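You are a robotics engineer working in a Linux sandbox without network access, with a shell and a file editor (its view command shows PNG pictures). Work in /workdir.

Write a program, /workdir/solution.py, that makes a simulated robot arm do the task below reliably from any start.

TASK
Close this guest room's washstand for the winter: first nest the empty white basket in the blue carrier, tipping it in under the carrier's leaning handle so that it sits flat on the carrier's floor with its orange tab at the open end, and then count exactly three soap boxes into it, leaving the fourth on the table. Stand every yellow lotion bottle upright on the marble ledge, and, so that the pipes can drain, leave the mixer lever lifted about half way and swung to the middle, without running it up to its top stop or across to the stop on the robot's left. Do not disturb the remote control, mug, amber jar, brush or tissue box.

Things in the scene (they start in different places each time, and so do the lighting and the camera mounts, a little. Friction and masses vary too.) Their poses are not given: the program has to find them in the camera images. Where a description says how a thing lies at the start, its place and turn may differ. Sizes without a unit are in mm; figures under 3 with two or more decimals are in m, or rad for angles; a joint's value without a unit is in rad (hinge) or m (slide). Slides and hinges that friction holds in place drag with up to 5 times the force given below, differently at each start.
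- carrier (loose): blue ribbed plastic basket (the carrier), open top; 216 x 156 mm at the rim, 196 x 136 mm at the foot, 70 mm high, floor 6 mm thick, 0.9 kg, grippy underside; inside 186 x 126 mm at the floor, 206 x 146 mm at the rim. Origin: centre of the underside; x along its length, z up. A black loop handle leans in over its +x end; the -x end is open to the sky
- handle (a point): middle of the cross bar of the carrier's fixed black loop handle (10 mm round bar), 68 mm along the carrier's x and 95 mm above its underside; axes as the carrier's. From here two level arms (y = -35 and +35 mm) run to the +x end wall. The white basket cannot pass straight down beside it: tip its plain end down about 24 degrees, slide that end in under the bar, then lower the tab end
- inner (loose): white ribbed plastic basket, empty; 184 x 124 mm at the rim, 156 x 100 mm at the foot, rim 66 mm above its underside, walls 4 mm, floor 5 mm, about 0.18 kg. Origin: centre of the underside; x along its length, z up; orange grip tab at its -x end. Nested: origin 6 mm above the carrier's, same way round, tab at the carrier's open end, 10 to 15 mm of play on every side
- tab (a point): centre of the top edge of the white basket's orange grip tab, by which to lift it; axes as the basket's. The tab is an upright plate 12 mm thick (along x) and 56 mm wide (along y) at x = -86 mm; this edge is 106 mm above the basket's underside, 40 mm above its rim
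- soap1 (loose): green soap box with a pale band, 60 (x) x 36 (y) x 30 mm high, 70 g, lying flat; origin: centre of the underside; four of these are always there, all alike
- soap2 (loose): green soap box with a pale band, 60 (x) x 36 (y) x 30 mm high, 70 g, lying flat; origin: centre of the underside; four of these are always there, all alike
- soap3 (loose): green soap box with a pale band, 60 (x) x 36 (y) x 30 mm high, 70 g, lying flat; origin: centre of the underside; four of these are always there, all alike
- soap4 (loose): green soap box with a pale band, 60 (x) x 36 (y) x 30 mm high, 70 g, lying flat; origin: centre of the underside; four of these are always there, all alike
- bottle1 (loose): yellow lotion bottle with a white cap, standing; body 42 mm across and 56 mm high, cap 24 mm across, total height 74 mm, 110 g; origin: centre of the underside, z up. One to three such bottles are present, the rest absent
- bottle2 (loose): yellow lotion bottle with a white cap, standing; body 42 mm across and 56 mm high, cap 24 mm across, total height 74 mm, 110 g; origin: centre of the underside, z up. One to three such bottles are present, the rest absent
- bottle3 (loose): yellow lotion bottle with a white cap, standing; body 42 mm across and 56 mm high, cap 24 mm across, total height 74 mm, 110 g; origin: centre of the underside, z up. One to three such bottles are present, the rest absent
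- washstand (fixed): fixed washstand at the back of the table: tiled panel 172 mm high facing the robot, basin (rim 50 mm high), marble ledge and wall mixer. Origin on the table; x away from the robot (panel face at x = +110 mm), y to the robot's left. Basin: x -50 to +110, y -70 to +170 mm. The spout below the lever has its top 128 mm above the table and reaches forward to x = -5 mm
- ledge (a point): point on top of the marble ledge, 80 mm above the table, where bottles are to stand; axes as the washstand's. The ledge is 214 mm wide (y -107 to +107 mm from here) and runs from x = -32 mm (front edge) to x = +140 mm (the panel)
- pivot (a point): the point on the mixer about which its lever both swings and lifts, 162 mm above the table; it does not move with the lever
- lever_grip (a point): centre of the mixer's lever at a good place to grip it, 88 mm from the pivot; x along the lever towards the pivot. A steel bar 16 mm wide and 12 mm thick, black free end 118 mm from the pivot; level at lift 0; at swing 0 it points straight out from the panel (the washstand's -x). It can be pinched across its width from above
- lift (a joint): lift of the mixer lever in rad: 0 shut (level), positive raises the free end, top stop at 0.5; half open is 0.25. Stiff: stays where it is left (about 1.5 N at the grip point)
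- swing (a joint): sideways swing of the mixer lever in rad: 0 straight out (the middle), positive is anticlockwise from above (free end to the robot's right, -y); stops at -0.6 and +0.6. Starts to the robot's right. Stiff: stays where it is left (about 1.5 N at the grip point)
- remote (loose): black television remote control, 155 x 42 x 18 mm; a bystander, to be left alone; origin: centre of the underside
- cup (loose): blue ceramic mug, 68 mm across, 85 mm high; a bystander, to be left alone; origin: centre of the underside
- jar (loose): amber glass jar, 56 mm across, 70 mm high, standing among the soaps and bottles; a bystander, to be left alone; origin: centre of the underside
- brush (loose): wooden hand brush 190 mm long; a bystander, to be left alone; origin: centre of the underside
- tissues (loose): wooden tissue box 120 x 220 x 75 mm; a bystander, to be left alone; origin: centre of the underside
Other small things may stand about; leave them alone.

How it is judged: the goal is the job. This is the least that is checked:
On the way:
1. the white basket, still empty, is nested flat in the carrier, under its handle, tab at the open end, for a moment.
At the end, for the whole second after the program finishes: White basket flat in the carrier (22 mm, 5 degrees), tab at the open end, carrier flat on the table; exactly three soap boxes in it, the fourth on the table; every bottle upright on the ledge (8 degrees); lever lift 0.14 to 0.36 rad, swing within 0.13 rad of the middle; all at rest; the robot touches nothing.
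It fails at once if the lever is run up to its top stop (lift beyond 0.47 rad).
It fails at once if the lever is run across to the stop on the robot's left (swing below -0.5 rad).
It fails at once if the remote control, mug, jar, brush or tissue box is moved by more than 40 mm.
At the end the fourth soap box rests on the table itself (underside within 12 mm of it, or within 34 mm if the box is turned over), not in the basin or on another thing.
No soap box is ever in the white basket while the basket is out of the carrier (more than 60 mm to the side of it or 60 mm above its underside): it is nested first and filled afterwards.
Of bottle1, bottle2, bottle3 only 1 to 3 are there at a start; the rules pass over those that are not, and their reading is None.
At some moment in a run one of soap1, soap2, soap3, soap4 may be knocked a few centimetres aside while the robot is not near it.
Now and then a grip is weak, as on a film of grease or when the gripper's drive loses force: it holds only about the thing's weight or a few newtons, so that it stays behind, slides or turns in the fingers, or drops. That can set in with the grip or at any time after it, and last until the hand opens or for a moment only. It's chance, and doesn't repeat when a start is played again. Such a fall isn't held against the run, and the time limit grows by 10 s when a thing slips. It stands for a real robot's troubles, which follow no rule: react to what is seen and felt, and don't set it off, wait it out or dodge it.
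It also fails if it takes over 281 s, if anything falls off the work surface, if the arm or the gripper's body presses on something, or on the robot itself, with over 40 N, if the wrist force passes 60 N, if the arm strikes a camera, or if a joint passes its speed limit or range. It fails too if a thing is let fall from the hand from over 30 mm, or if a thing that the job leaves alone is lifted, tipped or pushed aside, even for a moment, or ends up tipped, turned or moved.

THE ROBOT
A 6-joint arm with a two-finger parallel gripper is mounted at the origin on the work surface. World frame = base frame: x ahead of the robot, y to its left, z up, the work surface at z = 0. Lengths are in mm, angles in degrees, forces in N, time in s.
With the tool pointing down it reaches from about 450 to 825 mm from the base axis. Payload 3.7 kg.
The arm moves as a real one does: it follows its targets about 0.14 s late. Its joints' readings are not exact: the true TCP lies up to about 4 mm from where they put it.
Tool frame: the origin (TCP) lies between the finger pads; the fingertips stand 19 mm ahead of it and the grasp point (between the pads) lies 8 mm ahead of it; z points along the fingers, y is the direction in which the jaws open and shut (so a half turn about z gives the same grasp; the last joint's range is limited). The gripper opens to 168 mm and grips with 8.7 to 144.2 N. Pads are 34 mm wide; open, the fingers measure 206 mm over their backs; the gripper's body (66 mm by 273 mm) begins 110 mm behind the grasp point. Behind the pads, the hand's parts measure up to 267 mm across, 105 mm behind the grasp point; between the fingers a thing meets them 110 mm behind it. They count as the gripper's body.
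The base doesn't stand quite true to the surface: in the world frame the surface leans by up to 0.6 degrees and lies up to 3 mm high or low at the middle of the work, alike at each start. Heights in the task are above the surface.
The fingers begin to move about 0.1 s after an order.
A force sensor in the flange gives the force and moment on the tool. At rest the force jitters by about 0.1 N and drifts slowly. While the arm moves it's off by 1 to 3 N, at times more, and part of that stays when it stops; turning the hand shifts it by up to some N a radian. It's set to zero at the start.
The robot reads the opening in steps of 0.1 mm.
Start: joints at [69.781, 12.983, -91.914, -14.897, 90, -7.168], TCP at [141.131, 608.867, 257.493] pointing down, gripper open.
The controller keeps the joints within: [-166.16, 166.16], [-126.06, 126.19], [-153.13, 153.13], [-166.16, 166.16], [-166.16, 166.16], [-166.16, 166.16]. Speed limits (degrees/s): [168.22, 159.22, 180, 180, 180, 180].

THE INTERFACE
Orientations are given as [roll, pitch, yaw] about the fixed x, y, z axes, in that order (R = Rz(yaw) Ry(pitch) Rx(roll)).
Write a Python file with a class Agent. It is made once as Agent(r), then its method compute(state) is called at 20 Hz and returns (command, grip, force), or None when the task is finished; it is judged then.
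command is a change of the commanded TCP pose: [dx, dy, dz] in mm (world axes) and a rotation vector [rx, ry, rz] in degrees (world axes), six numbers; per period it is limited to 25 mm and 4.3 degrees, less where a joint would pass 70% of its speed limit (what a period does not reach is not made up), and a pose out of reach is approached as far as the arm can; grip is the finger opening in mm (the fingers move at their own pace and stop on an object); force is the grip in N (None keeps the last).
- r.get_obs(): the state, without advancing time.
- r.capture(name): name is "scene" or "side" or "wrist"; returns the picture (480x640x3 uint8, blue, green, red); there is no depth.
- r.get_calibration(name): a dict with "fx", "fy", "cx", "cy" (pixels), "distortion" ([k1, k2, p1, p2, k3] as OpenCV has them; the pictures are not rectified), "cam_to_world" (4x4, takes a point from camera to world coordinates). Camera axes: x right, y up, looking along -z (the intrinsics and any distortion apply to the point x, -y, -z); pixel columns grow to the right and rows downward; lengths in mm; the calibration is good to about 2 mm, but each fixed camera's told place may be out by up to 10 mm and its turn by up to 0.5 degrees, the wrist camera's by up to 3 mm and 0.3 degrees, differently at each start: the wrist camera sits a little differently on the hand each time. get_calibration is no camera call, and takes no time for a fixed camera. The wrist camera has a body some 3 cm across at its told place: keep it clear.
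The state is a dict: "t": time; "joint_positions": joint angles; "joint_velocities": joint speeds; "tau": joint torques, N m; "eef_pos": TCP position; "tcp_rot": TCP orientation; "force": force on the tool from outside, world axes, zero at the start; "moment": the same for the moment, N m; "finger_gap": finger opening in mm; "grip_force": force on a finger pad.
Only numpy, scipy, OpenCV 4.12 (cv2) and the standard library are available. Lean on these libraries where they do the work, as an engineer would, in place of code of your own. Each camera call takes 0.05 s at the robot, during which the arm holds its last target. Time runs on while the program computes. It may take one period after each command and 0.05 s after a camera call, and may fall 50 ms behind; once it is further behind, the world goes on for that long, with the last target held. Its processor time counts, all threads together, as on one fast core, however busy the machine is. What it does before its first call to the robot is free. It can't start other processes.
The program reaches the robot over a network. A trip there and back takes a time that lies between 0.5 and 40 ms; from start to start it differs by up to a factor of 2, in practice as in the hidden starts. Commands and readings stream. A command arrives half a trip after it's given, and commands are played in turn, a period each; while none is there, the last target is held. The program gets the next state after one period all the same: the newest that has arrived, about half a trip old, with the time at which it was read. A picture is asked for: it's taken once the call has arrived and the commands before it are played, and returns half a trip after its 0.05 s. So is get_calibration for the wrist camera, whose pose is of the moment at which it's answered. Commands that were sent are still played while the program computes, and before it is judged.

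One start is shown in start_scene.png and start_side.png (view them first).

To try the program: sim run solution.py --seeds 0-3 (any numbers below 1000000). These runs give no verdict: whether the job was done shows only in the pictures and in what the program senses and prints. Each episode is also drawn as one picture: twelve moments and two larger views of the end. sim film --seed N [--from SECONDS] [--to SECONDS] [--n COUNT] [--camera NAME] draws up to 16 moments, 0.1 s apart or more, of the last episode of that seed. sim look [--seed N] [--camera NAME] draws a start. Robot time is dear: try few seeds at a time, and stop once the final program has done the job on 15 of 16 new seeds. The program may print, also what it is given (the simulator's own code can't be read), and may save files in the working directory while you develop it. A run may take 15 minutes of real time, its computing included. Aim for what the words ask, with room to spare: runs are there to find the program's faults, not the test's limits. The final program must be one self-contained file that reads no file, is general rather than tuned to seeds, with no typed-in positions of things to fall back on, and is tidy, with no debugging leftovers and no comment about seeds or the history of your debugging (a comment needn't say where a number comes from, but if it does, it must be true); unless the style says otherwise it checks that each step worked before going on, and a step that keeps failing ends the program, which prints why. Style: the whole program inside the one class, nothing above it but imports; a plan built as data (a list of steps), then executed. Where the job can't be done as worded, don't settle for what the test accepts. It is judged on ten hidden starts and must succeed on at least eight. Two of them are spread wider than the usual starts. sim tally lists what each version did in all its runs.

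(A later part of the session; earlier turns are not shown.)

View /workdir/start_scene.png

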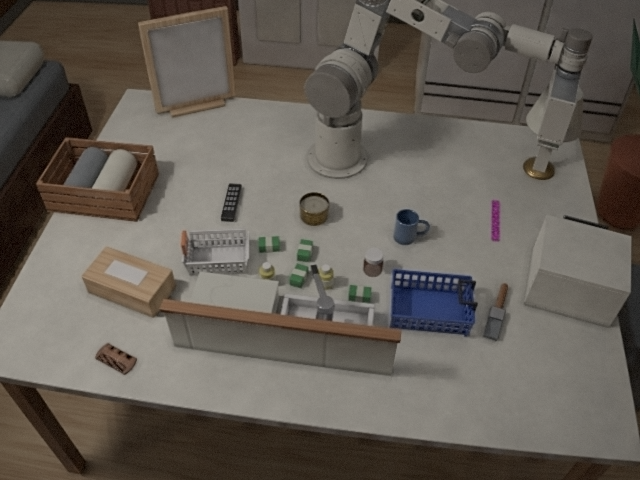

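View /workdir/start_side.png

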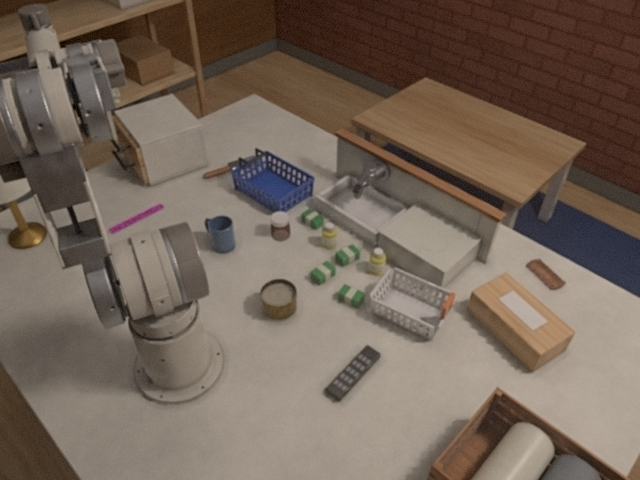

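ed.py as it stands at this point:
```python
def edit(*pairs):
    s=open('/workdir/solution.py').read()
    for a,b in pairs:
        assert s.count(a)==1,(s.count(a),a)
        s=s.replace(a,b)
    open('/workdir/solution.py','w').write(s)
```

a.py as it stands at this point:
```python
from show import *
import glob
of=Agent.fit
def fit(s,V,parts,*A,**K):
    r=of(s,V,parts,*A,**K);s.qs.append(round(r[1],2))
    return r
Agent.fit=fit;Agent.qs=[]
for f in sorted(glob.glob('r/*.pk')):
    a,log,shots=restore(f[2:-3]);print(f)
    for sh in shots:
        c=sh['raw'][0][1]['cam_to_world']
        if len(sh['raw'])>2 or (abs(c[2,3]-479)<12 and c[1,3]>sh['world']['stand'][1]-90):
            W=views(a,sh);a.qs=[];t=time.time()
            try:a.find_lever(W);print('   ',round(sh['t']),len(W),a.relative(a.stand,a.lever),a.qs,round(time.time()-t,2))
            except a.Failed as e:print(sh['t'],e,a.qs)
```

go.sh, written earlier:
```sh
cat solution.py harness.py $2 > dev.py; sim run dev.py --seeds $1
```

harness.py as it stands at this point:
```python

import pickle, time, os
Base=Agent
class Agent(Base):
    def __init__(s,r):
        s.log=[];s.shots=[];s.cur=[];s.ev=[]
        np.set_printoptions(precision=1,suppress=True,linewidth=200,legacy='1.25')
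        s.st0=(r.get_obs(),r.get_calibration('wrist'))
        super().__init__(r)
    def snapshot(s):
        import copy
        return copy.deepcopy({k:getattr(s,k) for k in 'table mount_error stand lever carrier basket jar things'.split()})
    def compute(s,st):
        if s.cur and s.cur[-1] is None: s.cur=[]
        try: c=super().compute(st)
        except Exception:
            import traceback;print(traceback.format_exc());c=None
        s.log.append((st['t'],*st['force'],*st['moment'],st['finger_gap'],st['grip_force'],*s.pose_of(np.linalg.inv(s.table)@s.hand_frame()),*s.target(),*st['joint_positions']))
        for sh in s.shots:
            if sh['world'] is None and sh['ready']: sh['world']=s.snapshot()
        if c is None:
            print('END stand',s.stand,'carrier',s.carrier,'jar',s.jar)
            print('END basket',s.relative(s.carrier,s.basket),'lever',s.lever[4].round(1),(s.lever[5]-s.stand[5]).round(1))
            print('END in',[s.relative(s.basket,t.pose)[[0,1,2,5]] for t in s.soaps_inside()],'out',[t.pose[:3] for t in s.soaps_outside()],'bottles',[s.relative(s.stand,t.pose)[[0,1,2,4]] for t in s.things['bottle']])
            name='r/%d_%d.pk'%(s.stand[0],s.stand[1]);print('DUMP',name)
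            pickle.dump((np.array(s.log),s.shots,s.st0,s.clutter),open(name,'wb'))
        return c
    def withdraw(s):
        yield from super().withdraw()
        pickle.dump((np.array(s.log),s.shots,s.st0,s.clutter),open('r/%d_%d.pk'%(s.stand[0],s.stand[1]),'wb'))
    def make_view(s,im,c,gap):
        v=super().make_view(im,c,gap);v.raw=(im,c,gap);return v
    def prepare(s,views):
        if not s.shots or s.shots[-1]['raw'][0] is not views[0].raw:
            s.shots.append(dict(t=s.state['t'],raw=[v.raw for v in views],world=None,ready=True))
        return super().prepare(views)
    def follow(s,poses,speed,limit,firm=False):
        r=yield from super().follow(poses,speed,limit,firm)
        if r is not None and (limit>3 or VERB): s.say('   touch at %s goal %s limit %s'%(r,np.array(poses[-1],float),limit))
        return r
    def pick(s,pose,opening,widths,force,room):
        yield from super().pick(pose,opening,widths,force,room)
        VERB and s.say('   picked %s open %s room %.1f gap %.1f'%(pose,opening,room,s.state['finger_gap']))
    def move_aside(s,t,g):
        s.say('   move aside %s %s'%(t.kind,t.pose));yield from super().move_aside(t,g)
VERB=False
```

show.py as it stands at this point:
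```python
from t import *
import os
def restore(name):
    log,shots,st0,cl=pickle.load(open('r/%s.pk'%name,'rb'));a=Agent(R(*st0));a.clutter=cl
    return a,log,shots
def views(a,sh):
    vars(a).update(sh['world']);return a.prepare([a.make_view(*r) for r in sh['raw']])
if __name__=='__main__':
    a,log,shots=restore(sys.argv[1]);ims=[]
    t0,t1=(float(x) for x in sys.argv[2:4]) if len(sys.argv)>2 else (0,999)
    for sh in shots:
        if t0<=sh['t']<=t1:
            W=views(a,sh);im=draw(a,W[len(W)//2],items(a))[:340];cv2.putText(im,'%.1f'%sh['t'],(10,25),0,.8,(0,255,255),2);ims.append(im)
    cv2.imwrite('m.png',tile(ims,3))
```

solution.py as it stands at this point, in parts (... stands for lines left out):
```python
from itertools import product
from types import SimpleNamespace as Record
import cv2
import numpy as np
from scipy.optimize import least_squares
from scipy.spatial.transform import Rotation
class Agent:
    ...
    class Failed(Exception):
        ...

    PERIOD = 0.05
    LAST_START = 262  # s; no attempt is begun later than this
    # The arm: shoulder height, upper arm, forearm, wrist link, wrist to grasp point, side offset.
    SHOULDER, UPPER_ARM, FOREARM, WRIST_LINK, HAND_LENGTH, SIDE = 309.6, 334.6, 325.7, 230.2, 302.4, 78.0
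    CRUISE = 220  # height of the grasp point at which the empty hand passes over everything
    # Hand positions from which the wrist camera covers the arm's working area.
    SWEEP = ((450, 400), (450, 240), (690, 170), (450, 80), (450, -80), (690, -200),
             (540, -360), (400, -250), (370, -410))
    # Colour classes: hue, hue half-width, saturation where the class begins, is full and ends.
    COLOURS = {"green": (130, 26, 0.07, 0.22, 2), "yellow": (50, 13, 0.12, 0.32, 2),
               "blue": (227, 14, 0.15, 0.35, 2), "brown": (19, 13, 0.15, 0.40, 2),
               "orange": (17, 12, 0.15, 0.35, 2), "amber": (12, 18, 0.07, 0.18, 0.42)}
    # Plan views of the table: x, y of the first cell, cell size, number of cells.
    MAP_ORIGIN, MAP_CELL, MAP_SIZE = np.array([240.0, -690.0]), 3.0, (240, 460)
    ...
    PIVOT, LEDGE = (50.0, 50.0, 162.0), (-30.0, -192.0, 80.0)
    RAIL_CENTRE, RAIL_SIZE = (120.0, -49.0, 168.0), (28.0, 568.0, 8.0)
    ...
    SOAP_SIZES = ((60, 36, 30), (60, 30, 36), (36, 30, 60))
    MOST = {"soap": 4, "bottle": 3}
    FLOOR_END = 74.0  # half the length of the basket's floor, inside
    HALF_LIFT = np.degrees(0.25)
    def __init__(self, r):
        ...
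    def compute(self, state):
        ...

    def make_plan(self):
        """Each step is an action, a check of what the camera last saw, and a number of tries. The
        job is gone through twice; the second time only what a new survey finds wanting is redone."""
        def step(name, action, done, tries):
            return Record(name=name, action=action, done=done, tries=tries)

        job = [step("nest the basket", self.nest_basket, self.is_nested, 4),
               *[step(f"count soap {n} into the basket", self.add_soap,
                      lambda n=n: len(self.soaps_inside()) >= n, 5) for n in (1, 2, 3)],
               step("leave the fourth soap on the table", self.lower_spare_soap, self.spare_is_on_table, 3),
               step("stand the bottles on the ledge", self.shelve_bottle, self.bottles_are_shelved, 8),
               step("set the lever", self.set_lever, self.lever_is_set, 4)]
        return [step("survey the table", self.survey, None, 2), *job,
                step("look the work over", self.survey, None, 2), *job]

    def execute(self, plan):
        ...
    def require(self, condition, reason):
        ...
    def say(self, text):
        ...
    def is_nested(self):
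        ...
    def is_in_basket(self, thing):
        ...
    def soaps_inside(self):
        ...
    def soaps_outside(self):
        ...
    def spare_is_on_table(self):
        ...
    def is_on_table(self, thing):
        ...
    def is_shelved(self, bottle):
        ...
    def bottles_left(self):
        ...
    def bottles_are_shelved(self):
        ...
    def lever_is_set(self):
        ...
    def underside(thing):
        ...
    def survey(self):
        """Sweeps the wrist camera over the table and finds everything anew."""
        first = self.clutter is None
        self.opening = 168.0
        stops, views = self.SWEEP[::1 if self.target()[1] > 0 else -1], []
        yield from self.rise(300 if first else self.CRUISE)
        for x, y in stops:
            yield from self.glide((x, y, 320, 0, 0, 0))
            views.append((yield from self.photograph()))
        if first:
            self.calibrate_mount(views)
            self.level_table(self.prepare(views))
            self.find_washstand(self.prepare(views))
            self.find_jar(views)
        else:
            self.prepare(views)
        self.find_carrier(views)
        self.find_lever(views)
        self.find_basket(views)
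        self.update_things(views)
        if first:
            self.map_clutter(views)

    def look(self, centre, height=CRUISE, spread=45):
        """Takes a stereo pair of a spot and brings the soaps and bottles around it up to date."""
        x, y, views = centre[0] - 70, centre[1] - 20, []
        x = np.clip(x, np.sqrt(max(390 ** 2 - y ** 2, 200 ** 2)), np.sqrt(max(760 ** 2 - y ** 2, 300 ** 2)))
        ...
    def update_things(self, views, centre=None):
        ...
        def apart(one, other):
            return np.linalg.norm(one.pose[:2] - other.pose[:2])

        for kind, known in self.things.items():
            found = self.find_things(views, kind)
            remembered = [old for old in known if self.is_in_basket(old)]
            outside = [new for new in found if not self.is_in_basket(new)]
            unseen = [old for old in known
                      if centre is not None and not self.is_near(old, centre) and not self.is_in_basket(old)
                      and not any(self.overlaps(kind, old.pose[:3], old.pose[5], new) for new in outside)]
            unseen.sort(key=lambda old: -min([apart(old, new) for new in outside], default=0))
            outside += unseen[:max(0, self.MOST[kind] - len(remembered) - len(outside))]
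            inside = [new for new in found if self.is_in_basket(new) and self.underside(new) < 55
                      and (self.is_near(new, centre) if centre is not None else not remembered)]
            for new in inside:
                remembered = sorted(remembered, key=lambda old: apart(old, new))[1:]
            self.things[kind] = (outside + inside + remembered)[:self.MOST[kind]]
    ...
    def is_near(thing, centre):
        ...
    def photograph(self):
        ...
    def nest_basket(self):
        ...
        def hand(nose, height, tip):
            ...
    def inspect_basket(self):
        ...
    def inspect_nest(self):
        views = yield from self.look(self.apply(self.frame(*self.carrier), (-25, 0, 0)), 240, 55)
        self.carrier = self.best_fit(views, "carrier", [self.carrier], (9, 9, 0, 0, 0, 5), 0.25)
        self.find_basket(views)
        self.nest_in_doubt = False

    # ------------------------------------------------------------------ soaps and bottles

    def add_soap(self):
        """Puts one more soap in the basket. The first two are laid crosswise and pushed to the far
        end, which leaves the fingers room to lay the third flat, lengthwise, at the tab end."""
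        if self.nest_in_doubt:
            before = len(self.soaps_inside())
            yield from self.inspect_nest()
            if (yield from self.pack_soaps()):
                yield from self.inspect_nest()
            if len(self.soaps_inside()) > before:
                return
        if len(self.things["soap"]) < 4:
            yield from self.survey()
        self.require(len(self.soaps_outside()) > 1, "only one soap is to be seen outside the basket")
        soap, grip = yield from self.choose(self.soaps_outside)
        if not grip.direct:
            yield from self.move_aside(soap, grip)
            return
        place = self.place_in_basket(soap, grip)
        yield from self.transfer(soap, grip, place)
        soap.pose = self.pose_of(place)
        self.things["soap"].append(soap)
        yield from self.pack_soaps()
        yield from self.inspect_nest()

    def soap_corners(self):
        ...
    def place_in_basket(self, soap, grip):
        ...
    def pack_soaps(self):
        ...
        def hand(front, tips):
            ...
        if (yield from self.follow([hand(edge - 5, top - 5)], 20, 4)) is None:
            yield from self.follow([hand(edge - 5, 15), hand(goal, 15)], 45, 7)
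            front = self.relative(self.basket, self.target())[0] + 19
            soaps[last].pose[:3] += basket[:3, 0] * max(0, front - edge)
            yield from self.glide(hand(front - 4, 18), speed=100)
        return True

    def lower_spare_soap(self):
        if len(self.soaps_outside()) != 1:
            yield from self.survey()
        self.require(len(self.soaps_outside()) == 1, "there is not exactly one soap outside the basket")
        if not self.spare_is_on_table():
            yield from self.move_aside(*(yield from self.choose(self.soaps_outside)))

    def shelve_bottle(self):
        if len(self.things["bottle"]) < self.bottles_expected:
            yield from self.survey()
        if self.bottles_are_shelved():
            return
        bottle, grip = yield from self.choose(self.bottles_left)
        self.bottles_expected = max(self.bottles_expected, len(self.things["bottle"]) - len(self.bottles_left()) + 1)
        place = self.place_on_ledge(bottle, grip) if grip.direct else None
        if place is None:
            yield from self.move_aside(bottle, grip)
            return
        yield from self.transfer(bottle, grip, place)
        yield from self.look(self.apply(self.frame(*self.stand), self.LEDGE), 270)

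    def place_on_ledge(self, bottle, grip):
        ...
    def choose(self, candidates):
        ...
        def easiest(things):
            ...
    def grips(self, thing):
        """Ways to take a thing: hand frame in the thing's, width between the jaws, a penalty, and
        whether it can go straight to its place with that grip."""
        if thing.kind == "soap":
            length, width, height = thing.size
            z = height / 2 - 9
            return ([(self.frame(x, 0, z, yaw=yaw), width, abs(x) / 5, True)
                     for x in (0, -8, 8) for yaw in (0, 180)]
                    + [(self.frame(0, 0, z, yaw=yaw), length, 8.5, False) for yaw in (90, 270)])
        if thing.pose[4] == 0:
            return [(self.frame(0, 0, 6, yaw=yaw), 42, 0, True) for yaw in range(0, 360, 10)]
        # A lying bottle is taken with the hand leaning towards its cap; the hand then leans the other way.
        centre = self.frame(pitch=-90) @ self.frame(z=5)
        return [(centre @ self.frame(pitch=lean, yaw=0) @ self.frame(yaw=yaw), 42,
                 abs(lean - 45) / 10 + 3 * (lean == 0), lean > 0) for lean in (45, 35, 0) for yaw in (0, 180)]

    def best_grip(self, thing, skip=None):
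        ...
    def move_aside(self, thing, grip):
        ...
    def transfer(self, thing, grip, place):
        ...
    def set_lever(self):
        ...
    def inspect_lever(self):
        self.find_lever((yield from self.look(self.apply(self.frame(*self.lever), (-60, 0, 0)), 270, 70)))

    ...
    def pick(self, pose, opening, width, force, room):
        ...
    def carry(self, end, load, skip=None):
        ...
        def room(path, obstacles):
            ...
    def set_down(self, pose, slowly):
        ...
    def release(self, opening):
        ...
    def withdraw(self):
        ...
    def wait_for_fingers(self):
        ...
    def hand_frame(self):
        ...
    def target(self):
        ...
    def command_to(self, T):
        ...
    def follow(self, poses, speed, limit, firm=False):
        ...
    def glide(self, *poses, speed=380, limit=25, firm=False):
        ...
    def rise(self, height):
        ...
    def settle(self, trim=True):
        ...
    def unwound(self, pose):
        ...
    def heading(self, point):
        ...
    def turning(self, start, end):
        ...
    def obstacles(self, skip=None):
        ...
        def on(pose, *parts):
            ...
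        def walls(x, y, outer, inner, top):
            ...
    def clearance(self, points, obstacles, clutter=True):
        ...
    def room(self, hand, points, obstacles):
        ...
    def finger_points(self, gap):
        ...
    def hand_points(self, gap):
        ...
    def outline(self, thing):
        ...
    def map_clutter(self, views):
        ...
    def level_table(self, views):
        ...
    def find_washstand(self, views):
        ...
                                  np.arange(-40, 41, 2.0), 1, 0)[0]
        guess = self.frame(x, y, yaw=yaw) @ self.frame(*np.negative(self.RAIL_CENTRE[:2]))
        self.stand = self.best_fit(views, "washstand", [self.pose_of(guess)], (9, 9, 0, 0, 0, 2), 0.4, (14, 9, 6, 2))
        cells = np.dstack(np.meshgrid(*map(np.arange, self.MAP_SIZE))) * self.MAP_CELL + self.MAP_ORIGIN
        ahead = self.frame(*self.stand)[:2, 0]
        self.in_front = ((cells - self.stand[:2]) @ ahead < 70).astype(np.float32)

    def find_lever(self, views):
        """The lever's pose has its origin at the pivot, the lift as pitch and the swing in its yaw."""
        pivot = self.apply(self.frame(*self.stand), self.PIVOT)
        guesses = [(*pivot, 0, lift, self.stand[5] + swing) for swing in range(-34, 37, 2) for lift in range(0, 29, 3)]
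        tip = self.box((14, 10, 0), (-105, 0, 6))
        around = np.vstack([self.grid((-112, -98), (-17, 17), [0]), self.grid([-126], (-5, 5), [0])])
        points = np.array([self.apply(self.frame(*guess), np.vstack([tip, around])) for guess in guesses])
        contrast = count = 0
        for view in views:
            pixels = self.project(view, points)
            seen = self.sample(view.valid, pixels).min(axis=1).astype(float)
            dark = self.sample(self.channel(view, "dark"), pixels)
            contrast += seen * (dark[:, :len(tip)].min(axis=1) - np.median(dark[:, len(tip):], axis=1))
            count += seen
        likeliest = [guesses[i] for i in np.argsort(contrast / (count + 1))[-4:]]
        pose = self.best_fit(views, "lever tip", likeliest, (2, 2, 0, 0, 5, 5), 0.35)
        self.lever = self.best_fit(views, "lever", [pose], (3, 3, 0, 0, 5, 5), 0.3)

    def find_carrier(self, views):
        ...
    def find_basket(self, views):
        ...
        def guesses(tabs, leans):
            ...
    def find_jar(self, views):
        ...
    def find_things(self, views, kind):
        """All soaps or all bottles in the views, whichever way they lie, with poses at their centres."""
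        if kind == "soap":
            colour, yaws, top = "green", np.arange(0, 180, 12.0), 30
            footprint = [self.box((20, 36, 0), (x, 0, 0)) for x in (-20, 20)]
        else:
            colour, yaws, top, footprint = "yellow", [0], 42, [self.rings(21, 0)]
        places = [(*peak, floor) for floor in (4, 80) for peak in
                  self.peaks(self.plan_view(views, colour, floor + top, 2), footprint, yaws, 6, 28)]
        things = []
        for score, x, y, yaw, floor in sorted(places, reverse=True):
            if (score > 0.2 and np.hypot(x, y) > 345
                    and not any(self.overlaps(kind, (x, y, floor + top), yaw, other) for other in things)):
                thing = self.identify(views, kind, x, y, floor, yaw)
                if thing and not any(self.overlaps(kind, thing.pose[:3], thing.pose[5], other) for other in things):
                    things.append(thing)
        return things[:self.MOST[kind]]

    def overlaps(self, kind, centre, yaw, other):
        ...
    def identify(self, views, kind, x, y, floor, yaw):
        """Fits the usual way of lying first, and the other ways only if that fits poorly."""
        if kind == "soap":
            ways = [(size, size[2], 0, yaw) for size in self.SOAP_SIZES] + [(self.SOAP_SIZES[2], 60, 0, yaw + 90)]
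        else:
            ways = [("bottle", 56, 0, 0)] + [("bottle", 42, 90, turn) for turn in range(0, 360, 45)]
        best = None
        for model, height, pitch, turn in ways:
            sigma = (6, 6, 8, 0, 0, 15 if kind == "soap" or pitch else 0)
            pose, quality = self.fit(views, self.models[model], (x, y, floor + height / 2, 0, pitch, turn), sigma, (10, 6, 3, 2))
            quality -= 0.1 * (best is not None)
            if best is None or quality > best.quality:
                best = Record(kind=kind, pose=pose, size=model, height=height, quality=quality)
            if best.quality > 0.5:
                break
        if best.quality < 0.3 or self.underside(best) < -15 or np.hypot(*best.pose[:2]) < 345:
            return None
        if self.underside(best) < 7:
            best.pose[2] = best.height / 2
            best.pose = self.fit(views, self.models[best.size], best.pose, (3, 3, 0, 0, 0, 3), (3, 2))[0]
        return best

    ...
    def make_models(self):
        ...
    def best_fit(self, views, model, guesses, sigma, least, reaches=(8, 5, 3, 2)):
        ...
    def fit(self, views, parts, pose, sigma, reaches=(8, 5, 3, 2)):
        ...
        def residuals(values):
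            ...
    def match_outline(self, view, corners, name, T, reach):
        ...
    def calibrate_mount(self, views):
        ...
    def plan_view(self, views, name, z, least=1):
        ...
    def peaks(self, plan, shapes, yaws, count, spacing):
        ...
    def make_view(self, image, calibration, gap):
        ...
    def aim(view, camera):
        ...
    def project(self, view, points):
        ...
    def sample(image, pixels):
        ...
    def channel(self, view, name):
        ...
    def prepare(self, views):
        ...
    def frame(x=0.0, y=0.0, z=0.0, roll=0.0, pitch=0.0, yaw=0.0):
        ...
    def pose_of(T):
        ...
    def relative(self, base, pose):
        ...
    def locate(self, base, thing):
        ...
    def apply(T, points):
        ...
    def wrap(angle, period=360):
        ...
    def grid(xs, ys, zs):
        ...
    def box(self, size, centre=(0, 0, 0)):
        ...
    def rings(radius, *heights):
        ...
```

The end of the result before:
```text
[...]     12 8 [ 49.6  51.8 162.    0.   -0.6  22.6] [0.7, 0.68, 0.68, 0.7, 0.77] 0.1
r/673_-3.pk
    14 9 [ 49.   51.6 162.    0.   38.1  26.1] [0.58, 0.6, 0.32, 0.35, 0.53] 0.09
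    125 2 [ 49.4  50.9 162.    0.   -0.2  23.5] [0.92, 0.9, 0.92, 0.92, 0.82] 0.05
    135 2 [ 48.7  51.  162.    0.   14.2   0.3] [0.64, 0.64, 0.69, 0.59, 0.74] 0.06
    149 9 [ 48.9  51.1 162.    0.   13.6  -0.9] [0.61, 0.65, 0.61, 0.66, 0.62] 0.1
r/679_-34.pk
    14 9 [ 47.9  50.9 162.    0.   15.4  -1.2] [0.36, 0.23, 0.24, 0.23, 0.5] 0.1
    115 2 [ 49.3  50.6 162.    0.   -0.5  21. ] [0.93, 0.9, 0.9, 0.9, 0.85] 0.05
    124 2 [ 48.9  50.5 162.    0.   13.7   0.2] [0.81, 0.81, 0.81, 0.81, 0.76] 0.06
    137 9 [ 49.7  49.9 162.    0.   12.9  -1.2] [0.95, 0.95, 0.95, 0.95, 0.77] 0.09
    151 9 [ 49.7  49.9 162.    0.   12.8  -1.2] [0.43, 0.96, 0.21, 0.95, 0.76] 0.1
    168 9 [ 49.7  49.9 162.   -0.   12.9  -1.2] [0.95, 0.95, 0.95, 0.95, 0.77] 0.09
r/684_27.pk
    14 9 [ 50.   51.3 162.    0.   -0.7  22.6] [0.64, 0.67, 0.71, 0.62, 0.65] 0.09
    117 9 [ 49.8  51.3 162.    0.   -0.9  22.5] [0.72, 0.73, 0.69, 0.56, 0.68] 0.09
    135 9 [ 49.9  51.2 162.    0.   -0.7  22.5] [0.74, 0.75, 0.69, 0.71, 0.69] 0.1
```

```bash
cd /workdir; python3 - <<'E'
from ed import edit
edit(
("(450, 240), (690, 170), (450, 80), (450, -80), (690, -200)","(480, 240), (690, 170), (530, 90), (520, -70), (690, -200)"),
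("        self.find_lever(views)\n        self.find_basket(views)\n        self.update_things(views)\n        if first:\n            self.map_clutter(views)\n",
 "        self.find_basket(views)\n        self.update_things(views)\n        if first:\n            self.map_clutter(views)\n            try:\n                self.find_lever(views, 0.55)\n            except self.Failed:\n                yield from self.inspect_lever()\n"),
("        self.find_lever((yield from self.look(self.apply(self.frame(*self.lever), (-60, 0, 0)), 270, 70)))",
 "        views = yield from self.look(self.apply(self.frame(*self.stand), np.add(self.PIVOT, (-60, -10, 0))), 270, 70)\n        self.find_lever(views, 0.35)"),
("def find_lever(self, views):","def find_lever(self, views, least):"),
("(2, 2, 0, 0, 5, 5), 0.35)\n","(2, 2, 0, 0, 5, 5), least)\n        self.require(-6 < pose[4] < 30, \"cannot make out the lever\")\n"),
)
E
bash go.sh 24-27
```

```text
seed 24: ran (160.57 s, 16.6 s of it while the program computed)
  peaks (forces smoothed over 0.04 s; joint_speed as a share of its limit): {'wrist_N': 25.04, 'joint_speed': 0.51}
  printed:
      13.4 s  survey the table: done
      35.8 s  nest the basket: done
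      59.8 s  count soap 1 into the basket: done
      82.5 s  count soap 2 into the basket: done
     104.3 s  count soap 3 into the basket: done
     120.7 s  stand the bottles on the ledge: more to do
     123.7 s  stand the bottles on the ledge: there is no room for the fingers
     129.0 s  stand the bottles on the ledge: there is no room for the fingers
     134.4 s  stand the bottles on the ledge: there is no room for the fingers
     139.7 s  stand the bottles on the ledge: there is no room for the fingers
     145.2 s  stand the bottles on the ledge: there is no room for the fingers
     150.6 s  stand the bottles on the ledge: there is no room for the fingers
     156.0 s  stand the bottles on the ledge: there is no room for the fingers
     158.7 s  stopping: cannot stand the bottles on the ledge, 8 tries were not enough
    END stand [682.9  26.9   0.    0.    0.   -0.5] carrier [550.5 361.5   0.    0.    0.   90.9] jar [526.2 -36.1   0.    0.    0.    0. ]
    END basket [ 6.6  0.   6.   0.   0.  -0.1] lever -0.3 22.9
    END in [array([-34.2,  -1.5,  28.3,  -0.1]), array([ 20.1,  -2. ,  27.8, -90.4]), array([ 55.5,   0.5,  22.5, -90.1])] out [array([558.1,  71.3,  15. ])] bottles [array([-130.6,    0.9,   28. ,    0. ]), array([ -14.7, -253.3,  104.3,    0. ])]
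    DUMP r/682_26.pk
seed 25: ran (176.51 s, 13.57 s of it while the program computed)
  peaks (forces smoothed over 0.04 s; joint_speed as a share of its limit): {'wrist_N': 26.58, 'joint_speed': 0.48}
  printed:
      13.3 s  survey the table: done
      35.9 s  nest the basket: done
      59.8 s  count soap 1 into the basket: done
      82.7 s  count soap 2 into the basket: done
      91.7 s  count soap 3 into the basket: the grip gave way
     115.6 s  count soap 3 into the basket: done
     132.0 s  stand the bottles on the ledge: more to do
     148.3 s  stand the bottles on the ledge: done
     160.3 s  set the lever: done
     173.5 s  look the work over: done
     173.5 s  the job is done
    END stand [665.8 -50.5   0.    0.    0.    4.1] carrier [447.2 412.2   0.    0.    0.   85.8] jar [ 396.3 -256.7    0.     0.     0.     0. ]
    END basket [ 6.4  1.1  6.   0.   0.  -0.1] lever 14.8 -0.2
    END in [array([-34.7,  -2.5,  27.6,   0.3]), array([ 19.7,  -0.7,  39.3, -89.1]), array([ 56.9,   0.3,  24.8, -90.5])] out [array([532.6, -23. ,  15. ])] bottles [array([ -14.2, -251.6,  105. ,    0. ]), array([ -14.2, -190.4,  106.2,    0. ])]
    DUMP r/665_-50.pk
seed 26: stopped at 198.76 s: the program stopped with an error, or used up its computing time (198.76 s, 17.92 s of it while the program computed)
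  peaks (forces smoothed over 0.04 s; joint_speed as a share of its limit): {'wrist_N': 27.01, 'joint_speed': 0.56}
  printed:
    Traceback (most recent call last):
      File "/workdir/dev.py", line 1142, in compute
        pickle.dump((np.array(s.log),s.shots,s.st0,s.clutter),open(name,'wb'))
        ~~~~~~~~~~~^^^^^^^^^^^^^^^^^^^^^^^^^^^^^^^^^^^^^^^^^^^^^^^^^^^^^^^^^^^
    OSError: [Errno 27] File too large
      13.3 s  survey the table: done
      22.7 s  nest the basket: the grip gave way
      34.1 s  nest the basket: the grip gave way
      59.4 s  nest the basket: done
      82.6 s  count soap 1 into the basket: done
     104.5 s  count soap 2 into the basket: done
     123.4 s  count soap 3 into the basket: done
     139.8 s  stand the bottles on the ledge: done
     151.7 s  set the lever: done
     165.0 s  look the work over: done
     178.3 s  count soap 3 into the basket: only one soap is to be seen outside the basket
     194.6 s  count soap 3 into the basket: only one soap is to be seen outside the basket
    Traceback (most recent call last):
      File "/workdir/dev.py", line 94, in execute
        yield from step.action()
      File "/workdir/dev.py", line 290, in add_soap
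        self.require(len(self.soaps_outside()) > 1, "only one soap is to be seen outside the basket")
        ~~~~~~~~~~~~^^^^^^^^^^^^^^^^^^^^^^^^^^^^^^^^^^^^^^^^^^^^^^^^^^^^^^^^^^^^^^^^^^^^^^^^^^^^^^^^^
      File "/workdir/dev.py", line 104, in require
        raise self.Failed(reason)
    program.Agent.Failed: only one soap is to be seen outside the basket
    
    During handling of the above exception, another exception occurred:
    
    Traceback (most recent call last):
      File "/workdir/dev.py", line 1131, in compute
        try: c=super().compute(st)
               ~~~~~~~~~~~~~~~^^^^
      File "/workdir/dev.py", line 64, in compute
        command = next(self.script, None)
      File "/workdir/dev.py", line 99, in execute
        yield from self.withdraw()
      File "/workdir/dev.py", line 1146, in withdraw
        pickle.dump((np.array(s.log),s.shots,s.st0,s.clutter),open('r/%d_%d.pk'%(s.stand[0],s.stand[1]),'wb'))
        ~~~~~~~~~~~^^^^^^^^^^^^^^^^^^^^^^^^^^^^^^^^^^^^^^^^^^^^^^^^^^^^^^^^^^^^^^^^^^^^^^^^^^^^^^^^^^^^^^^^^^^
    OSError: [Errno 27] File too large
    
    END stand [679.7 -35.4   0.    0.    0.   -1.2] carrier [468.2 346.2   0.    0.    0.   97.6] jar [ 542.1 -149.     0.     0.     0.     0. ]
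    END basket [ 6.4  0.2  6.   0.   0.  -0.3] lever 13.9 0.1
    END in [array([-34.7,   0.5,  20.7,   0.2]), array([ 20.3,  -3.8,  24.9, -89.4]), array([ 46.8,  -3.1,  27.9, -89.2])] out [array([366.1, -11.1,  15. ])] bottles [array([ -15.4, -254.6,  104.9,    0. ])]
    DUMP r/679_-35.pk
seed 27: ran (180.84 s, 15.3 s of it while the program computed)
  peaks (forces smoothed over 0.04 s; joint_speed as a share of its limit): {'wrist_N': 29.21, 'joint_speed': 0.47}
  printed:
      13.3 s  survey the table: done
      35.4 s  nest the basket: done
      59.4 s  count soap 1 into the basket: done
      82.6 s  count soap 2 into the basket: done
      85.8 s     move aside soap [547.2 141.8  15.    0.    0.   23.4]
     101.3 s  count soap 3 into the basket: more to do
     119.4 s  count soap 3 into the basket: done
     135.8 s  stand the bottles on the ledge: more to do
     152.4 s  stand the bottles on the ledge: done
     164.2 s  set the lever: done
     177.5 s  look the work over: done
     177.5 s  the job is done
    END stand [669.2  -3.1   0.    0.    0.   -2.5] carrier [529.9 314.6   0.    0.    0.   84.5] jar [446.8  64.3   0.    0.    0.    0. ]
    END basket [4.8 0.6 6.  0.  0.  0.3] lever 13.9 0.3
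    END in [array([-32.3,  -2.9,  22.1,   0.3]), array([43.6, -3.3, 55.7, 89.8]), array([22.2, -2.4, 30.9, 88.7])] out [array([560.1,  33.8,  15. ])] bottles [array([ -15.8, -253.5,  105. ,    0. ]), array([ -14.7, -191.5,  106.3,    0. ])]
    DUMP r/669_-3.pk
seed 24 drawn, picture: /workdir/pics/film_29_24.png
seed 25 drawn, picture: /workdir/pics/film_29_25.png
seed 26 drawn, picture: /workdir/pics/film_29_26.png
seed 27 drawn, picture: /workdir/pics/film_29_27.png
4 run
```

```bash
cd /workdir; ls -la r; python3 show.py 682_26 100 125
```

View /workdir/m.png

View /workdir/pics/film_29_26.png

```text
total 650504
drwxr-xr-x 2 agent agent     4096 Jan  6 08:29 .
drwxr-xr-x 5 agent agent     4096 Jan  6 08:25 ..
-rw-r--r-- 1 agent agent 52869230 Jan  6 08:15 655_77.pk
-rw-r--r-- 1 agent agent 45398740 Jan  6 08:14 663_92.pk
-rw-r--r-- 1 agent agent 56372374 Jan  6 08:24 665_-49.pk
-rw-r--r-- 1 agent agent 47247260 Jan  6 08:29 665_-50.pk
-rw-r--r-- 1 agent agent 31198597 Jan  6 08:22 669_-2.pk
-rw-r--r-- 1 agent agent 47258708 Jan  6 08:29 669_-3.pk
-rw-r--r-- 1 agent agent 58380071 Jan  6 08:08 669_-9.pk
-rw-r--r-- 1 agent agent 37882150 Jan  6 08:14 669_11.pk
-rw-r--r-- 1 agent agent  7869623 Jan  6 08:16 672_-4.pk
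-rw-r--r-- 1 agent agent 43455176 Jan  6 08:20 673_-3.pk
-rw-r--r-- 1 agent agent 65686878 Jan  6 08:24 679_-34.pk
-rw-r--r-- 1 agent agent 67108864 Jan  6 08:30 679_-35.pk
-rw-r--r-- 1 agent agent 53626393 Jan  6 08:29 682_26.pk
-rw-r--r-- 1 agent agent 51734817 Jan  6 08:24 684_27.pk
```

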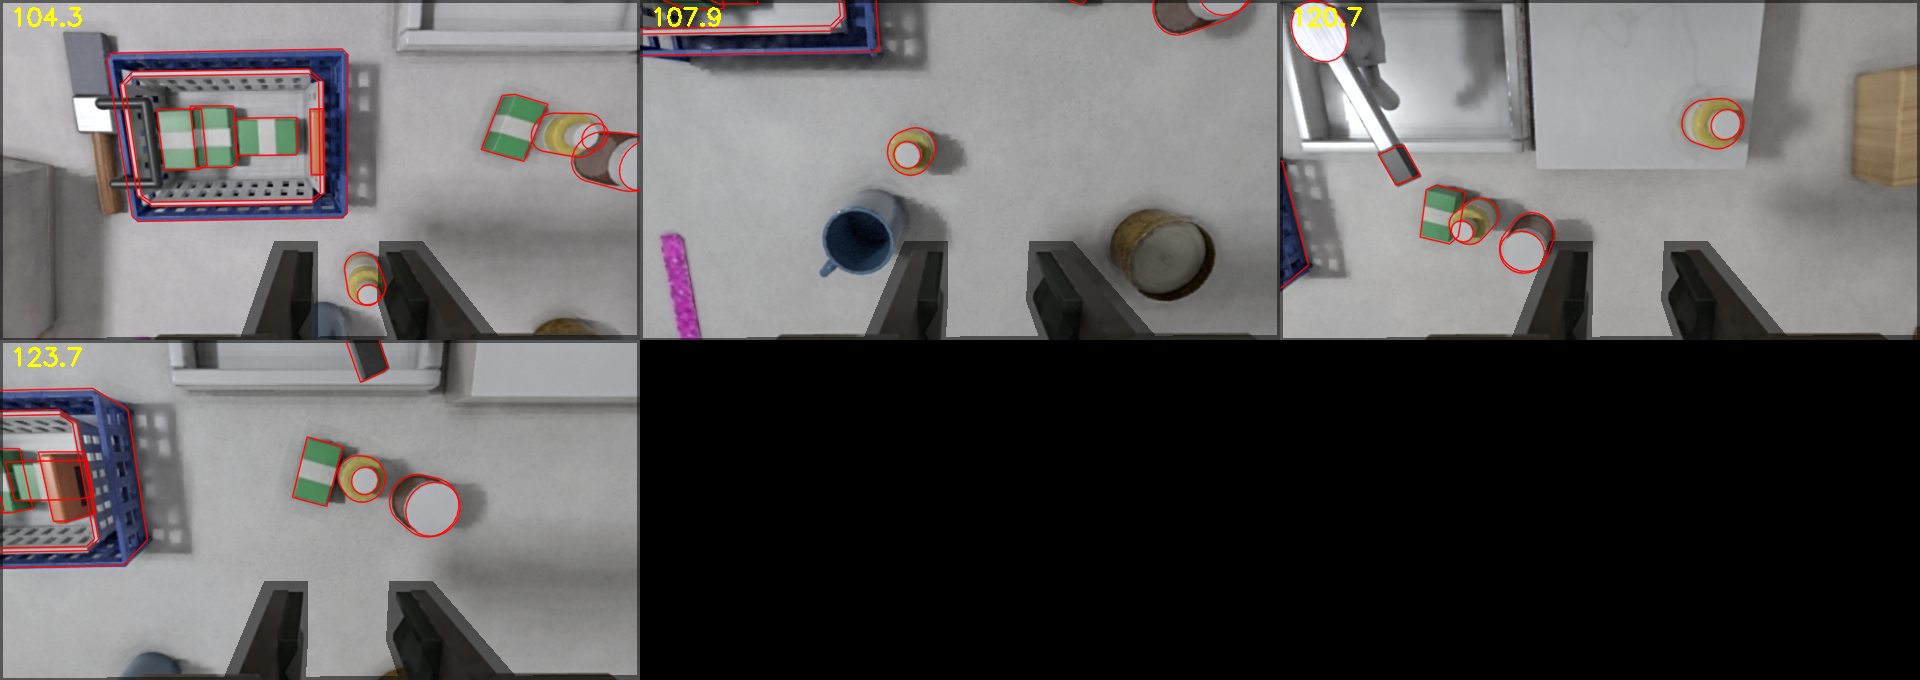

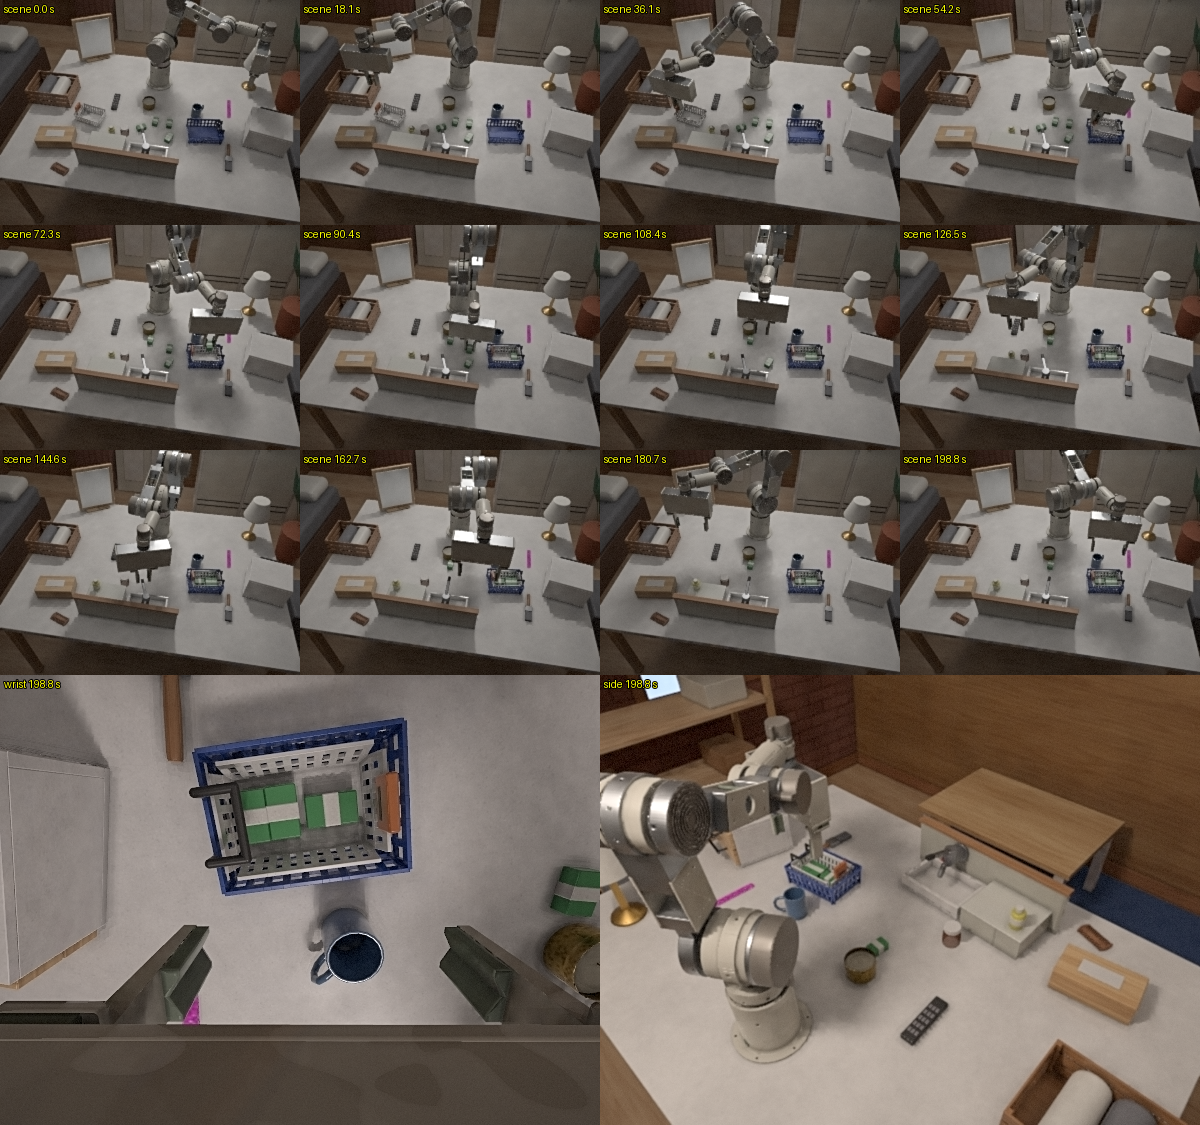

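```bash
cd /workdir; rm r/679_-35.pk; python3 - <<'E'
from ed import edit
s=open('solution.py').read()
def sec(a,b): return s[s.index(a):s.index(b)]
edit(
("""            for new in inside:
                remembered""","""            inside = inside[:max(len(remembered), self.MOST[kind] - len(outside))]
            for new in inside:
                remembered"""),
("(outside + inside + remembered)[:self.MOST[kind]]","outside + inside + remembered"),
(sec("    def lower_spare_soap","    def shelve_bottle"),
'''    def lower_spare_soap(self):
        """Makes sure that just one soap is outside the basket, and that it lies on the table itself."""
        if not self.soaps_outside():
            yield from self.survey()
        if len(self.soaps_outside()) > 1:
            for soap in self.soaps_outside():
                yield from self.look(soap.pose)
        if len(self.soaps_outside()) > 1:
            self.things["soap"] = self.soaps_outside() + self.soaps_inside()[:4 - len(self.soaps_outside())]
            self.nest_in_doubt = True
            yield from self.add_soap()
        elif not self.spare_is_on_table():
            yield from self.move_aside(*(yield from self.choose(self.soaps_outside)))

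'''),
("            return [(self.frame(0, 0, 6, yaw=yaw), 42, 0, True) for yaw in range(0, 360, 10)]\n",
"""            # Low on the body is best; higher up or by the cap, the fingers pass over its neighbours.
            return [(self.frame(0, 0, z, yaw=yaw), width, penalty, True) for yaw in range(0, 360, 12)
                    for z, width, penalty in ((6, 42, 0), (19, 42, 3), (44, 24, 6))]
"""),
("        soap, grip = yield from self.choose(self.soaps_outside)\n        if not grip.direct","""        if self.bottles_left() and all(self.best_grip(soap).room < 1 for soap in self.soaps_outside()):
            yield from self.shelve_bottle()
            return
        soap, grip = yield from self.choose(self.soaps_outside)
        if not grip.direct"""),
("self.is_nested, 4)","self.is_nested, 6)"),(">= n, 5)",">= n, 7)"),("self.bottles_are_shelved, 8)","self.bottles_are_shelved, 9)"),("self.lever_is_set, 4)","self.lever_is_set, 5)"),
("""            if (score > 0.2 and np.hypot(x, y) > 345
                    and not any(self.overlaps(kind, (x, y, floor + top), yaw, other) for other in things)):""",
"""            if score > 0.2 and not any(self.overlaps(kind, (x, y, floor + top), yaw, other) for other in things):"""),
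(" or np.hypot(*best.pose[:2]) < 345:",":"),
('if thing and not any(self.overlaps(kind, thing.pose[:3], thing.pose[5], other) for other in things):',
 '''if (thing and np.hypot(*thing.pose[:2]) > nearest
                        and not any(self.overlaps(kind, thing.pose[:3], thing.pose[5], other) for other in things)):'''),
('colour, yaws, top = "green", np.arange(0, 180, 12.0), 30','colour, yaws, top, nearest = "green", np.arange(0, 180, 12.0), 30, 0'),
('colour, yaws, top, footprint = "yellow", [0], 42, [self.rings(21, 0)]','colour, yaws, top, nearest = "yellow", [0], 42, 345\n            footprint = [self.rings(21, 0)]'),
)
h=open('harness.py').read()
h=h.replace("v.raw=(im,c,gap)","v.raw=(cv2.imencode('.jpg',im,[cv2.IMWRITE_JPEG_QUALITY,98,cv2.IMWRITE_JPEG_SAMPLING_FACTOR,cv2.IMWRITE_JPEG_SAMPLING_FACTOR_444])[1],c,gap)")
open('harness.py','w').write(h)
h=open('show.py').read()
h=h.replace("a.make_view(*r)","a.make_view(r[0] if r[0].ndim==3 else cv2.imdecode(r[0],1),*r[1:])")
open('show.py','w').write(h)
E
cat > a.py <<'E'
from show import *
import glob
for f in sorted(glob.glob('r/*.pk')):
    a,log,shots=restore(f[2:-3]);print(f);Q=[]
    for sh in shots:
        W=views(a,sh);ref=sh['world']['things']
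        for kind in ('soap','bottle'):
            for t in a.find_things(W,kind):
                if a.is_in_basket(t): continue
                d=min([np.linalg.norm(t.pose[:2]-o.pose[:2]) for o in ref[kind]]+[999])
                if t.quality<.42 or d>10 or t.height not in (30,56) or 9<a.underside(t)<70 or (kind=='soap' and a.underside(t)>9): print('  ',round(sh['t']),len(W),kind,t.pose,t.size,round(t.quality,2),round(d),a.locate(a.basket,t))
a,log,shots=restore('682_26');views(a,shots[-1]);t=time.time();print(a.best_grip(a.bottles_left()[0]),time.time()-t)
E
python3 a.py
```

```text
r/655_77.pk
   37 2 bottle [552.4 -56.1  28.    0.    0.   -0.4] bottle 0.36 0 [-355.9 -126.1   22. ]
   178 2 bottle [ 646.5 -122.4   92.5    0.     0.     0. ] bottle 0.5 0 [-401.7 -231.9   86.5]
   178 2 bottle [ 647.  -185.6   90.6    0.     0.     0. ] bottle 0.57 0 [-463.4 -246.    84.6]
   187 2 bottle [ 646.7 -121.7   93.6    0.     0.     0. ] bottle 0.52 0 [-401.  -232.    87.6]
   187 2 bottle [ 647.1 -184.1   92.6    0.     0.     0. ] bottle 0.54 0 [-461.9 -245.8   86.6]
   199 8 bottle [ 648.1 -174.1  107.6    0.     0.     0. ] bottle 0.38 0 [-451.6 -245.5  101.6]
   199 8 bottle [ 648.  -114.1  108.5    0.     0.     0. ] bottle 0.42 0 [-393.1 -232.5  102.5]
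r/663_92.pk
   150 2 bottle [ 641.8 -104.6   94.8    0.     0.     0. ] bottle 0.5 0 [-473.3 -318.    88.8]
   150 2 bottle [ 640.8 -173.4   87.6    0.     0.     0. ] bottle 0.66 0 [-540.6 -332.6   81.6]
   160 2 bottle [ 641.7 -104.4   93.9    0.     0.     0. ] bottle 0.5 0 [-473.2 -318.    87.9]
   160 2 bottle [ 640.8 -173.2   87.2    0.     0.     0. ] bottle 0.65 0 [-540.3 -332.6   81.2]
r/665_-49.pk
r/665_-50.pk
   151 2 bottle [ 669.3 -314.    89.2    0.     0.     0. ] bottle 0.66 0 [-714.  -275.4   83.2]
   160 2 bottle [ 669.7 -312.1   91.8    0.     0.     0. ] bottle 0.63 0 [-712.1 -275.6   85.8]
r/669_-2.pk
   19 2 soap [ 517.6 -124.5  126.4    0.     0.   119.6] (36, 30, 60) 0.38 0 [248.3 -37.5 126.4]
r/669_-3.pk
   18 2 soap [ 528.2 -113.1   96.6    0.     0.   178.9] (60, 36, 30) 0.33 0 [261.4 -46.   96.6]
   155 2 bottle [ 642.2 -262.8   95.2    0.     0.     0. ] bottle 0.66 0 [-570.  -164.3   89.2]
   164 2 bottle [ 642.1 -263.8   93.3    0.     0.     0. ] bottle 0.63 0 [-571.1 -164.3   87.3]
r/669_-9.pk
   39 2 soap [406.3 118.4  72.9   0.    0.  119. ] (60, 30, 36) 0.55 0 [-190.6   89.3   66.5]
   87 2 soap [527.  128.3  18.    0.    0.  164.5] (60, 30, 36) 0.59 0 [-167.5  -29.5   11.8]
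r/669_11.pk
   119 2 bottle [ 638.7 -247.7   95.7    0.     0.     0. ] bottle 0.7 0 [-585.5 -104.8   89.7]
   128 2 bottle [ 638.9 -247.5   95.5    0.     0.     0. ] bottle 0.71 0 [-585.2 -105.    89.5]
r/672_-4.pk
r/673_-3.pk
   122 2 soap [485.7 239.2 199.5   0.    0.   90.9] (36, 30, 60) 0.56 0 [-93.    7.6 193.5]
   125 2 bottle [ 648.6 -260.9   96.3    0.     0.     0. ] bottle 0.67 0 [-597.1 -142.4   90.3]
   135 2 bottle [ 648.7 -262.    95.3    0.     0.     0. ] bottle 0.67 0 [-598.1 -142.5   89.3]
r/679_-34.pk
   19 2 soap [481.8 -86.6  69.4   0.    0.  122.3] (60, 30, 36) 0.57 0 [311.   30.2  69.4]
   36 2 soap [489.5 -27.   54.8   0.    0.  121. ] (60, 30, 36) 0.51 0 [-376.5   29.2   48.8]
   59 2 soap [489.2 -28.2  52.9   0.    0.  121.1] (60, 30, 36) 0.51 0 [-377.8   41.2   46.9]
   63 2 soap [461.9 123.4  15.    0.    0.   -1.7] (60, 36, 30) 0.34 0 [-223.8   41.5    9. ]
   115 2 bottle [ 658.4 -295.5   93.7    0.     0.     0. ] bottle 0.68 0 [-670.5  -79.    87.7]
   124 2 bottle [ 658.2 -296.5   91.9    0.     0.     0. ] bottle 0.64 0 [-671.5  -78.6   85.9]
r/682_26.pk
   19 2 soap [ 455.9 -121.4   97.4    0.     0.    28.2] (60, 36, 30) 0.33 0 [251.5  73.8  97.4]
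   87 2 soap [558.   70.9  18.    0.    0.  166.5] (60, 30, 36) 0.48 0 [-297.1   -4.    12. ]
r/684_27.pk
   19 2 soap [ 456.  -120.6   96.8    0.     0.    28. ] (60, 36, 30) 0.32 0 [252.4  74.6  96.8]
   139 2 soap [551.7 130.   94.8   0.    0.  162.4] (60, 36, 30) 0.42 0 [-239.2    1.1   88.8]
namespace(pose=array([552.3,  28.9,  72. ,   0. ,   0. ,  45.6]), held=array([[ 0.7, -0.7,  0. ,  0. ],
       [ 0.7,  0.7,  0. ,  0. ],
       [ 0. ,  0. ,  1. , 44. ],
       [ 0. ,  0. ,  0. ,  1. ]]), width=24, opening=40, direct=True, room=12.0, score=5.493562622944897) 0.05500984191894531
```

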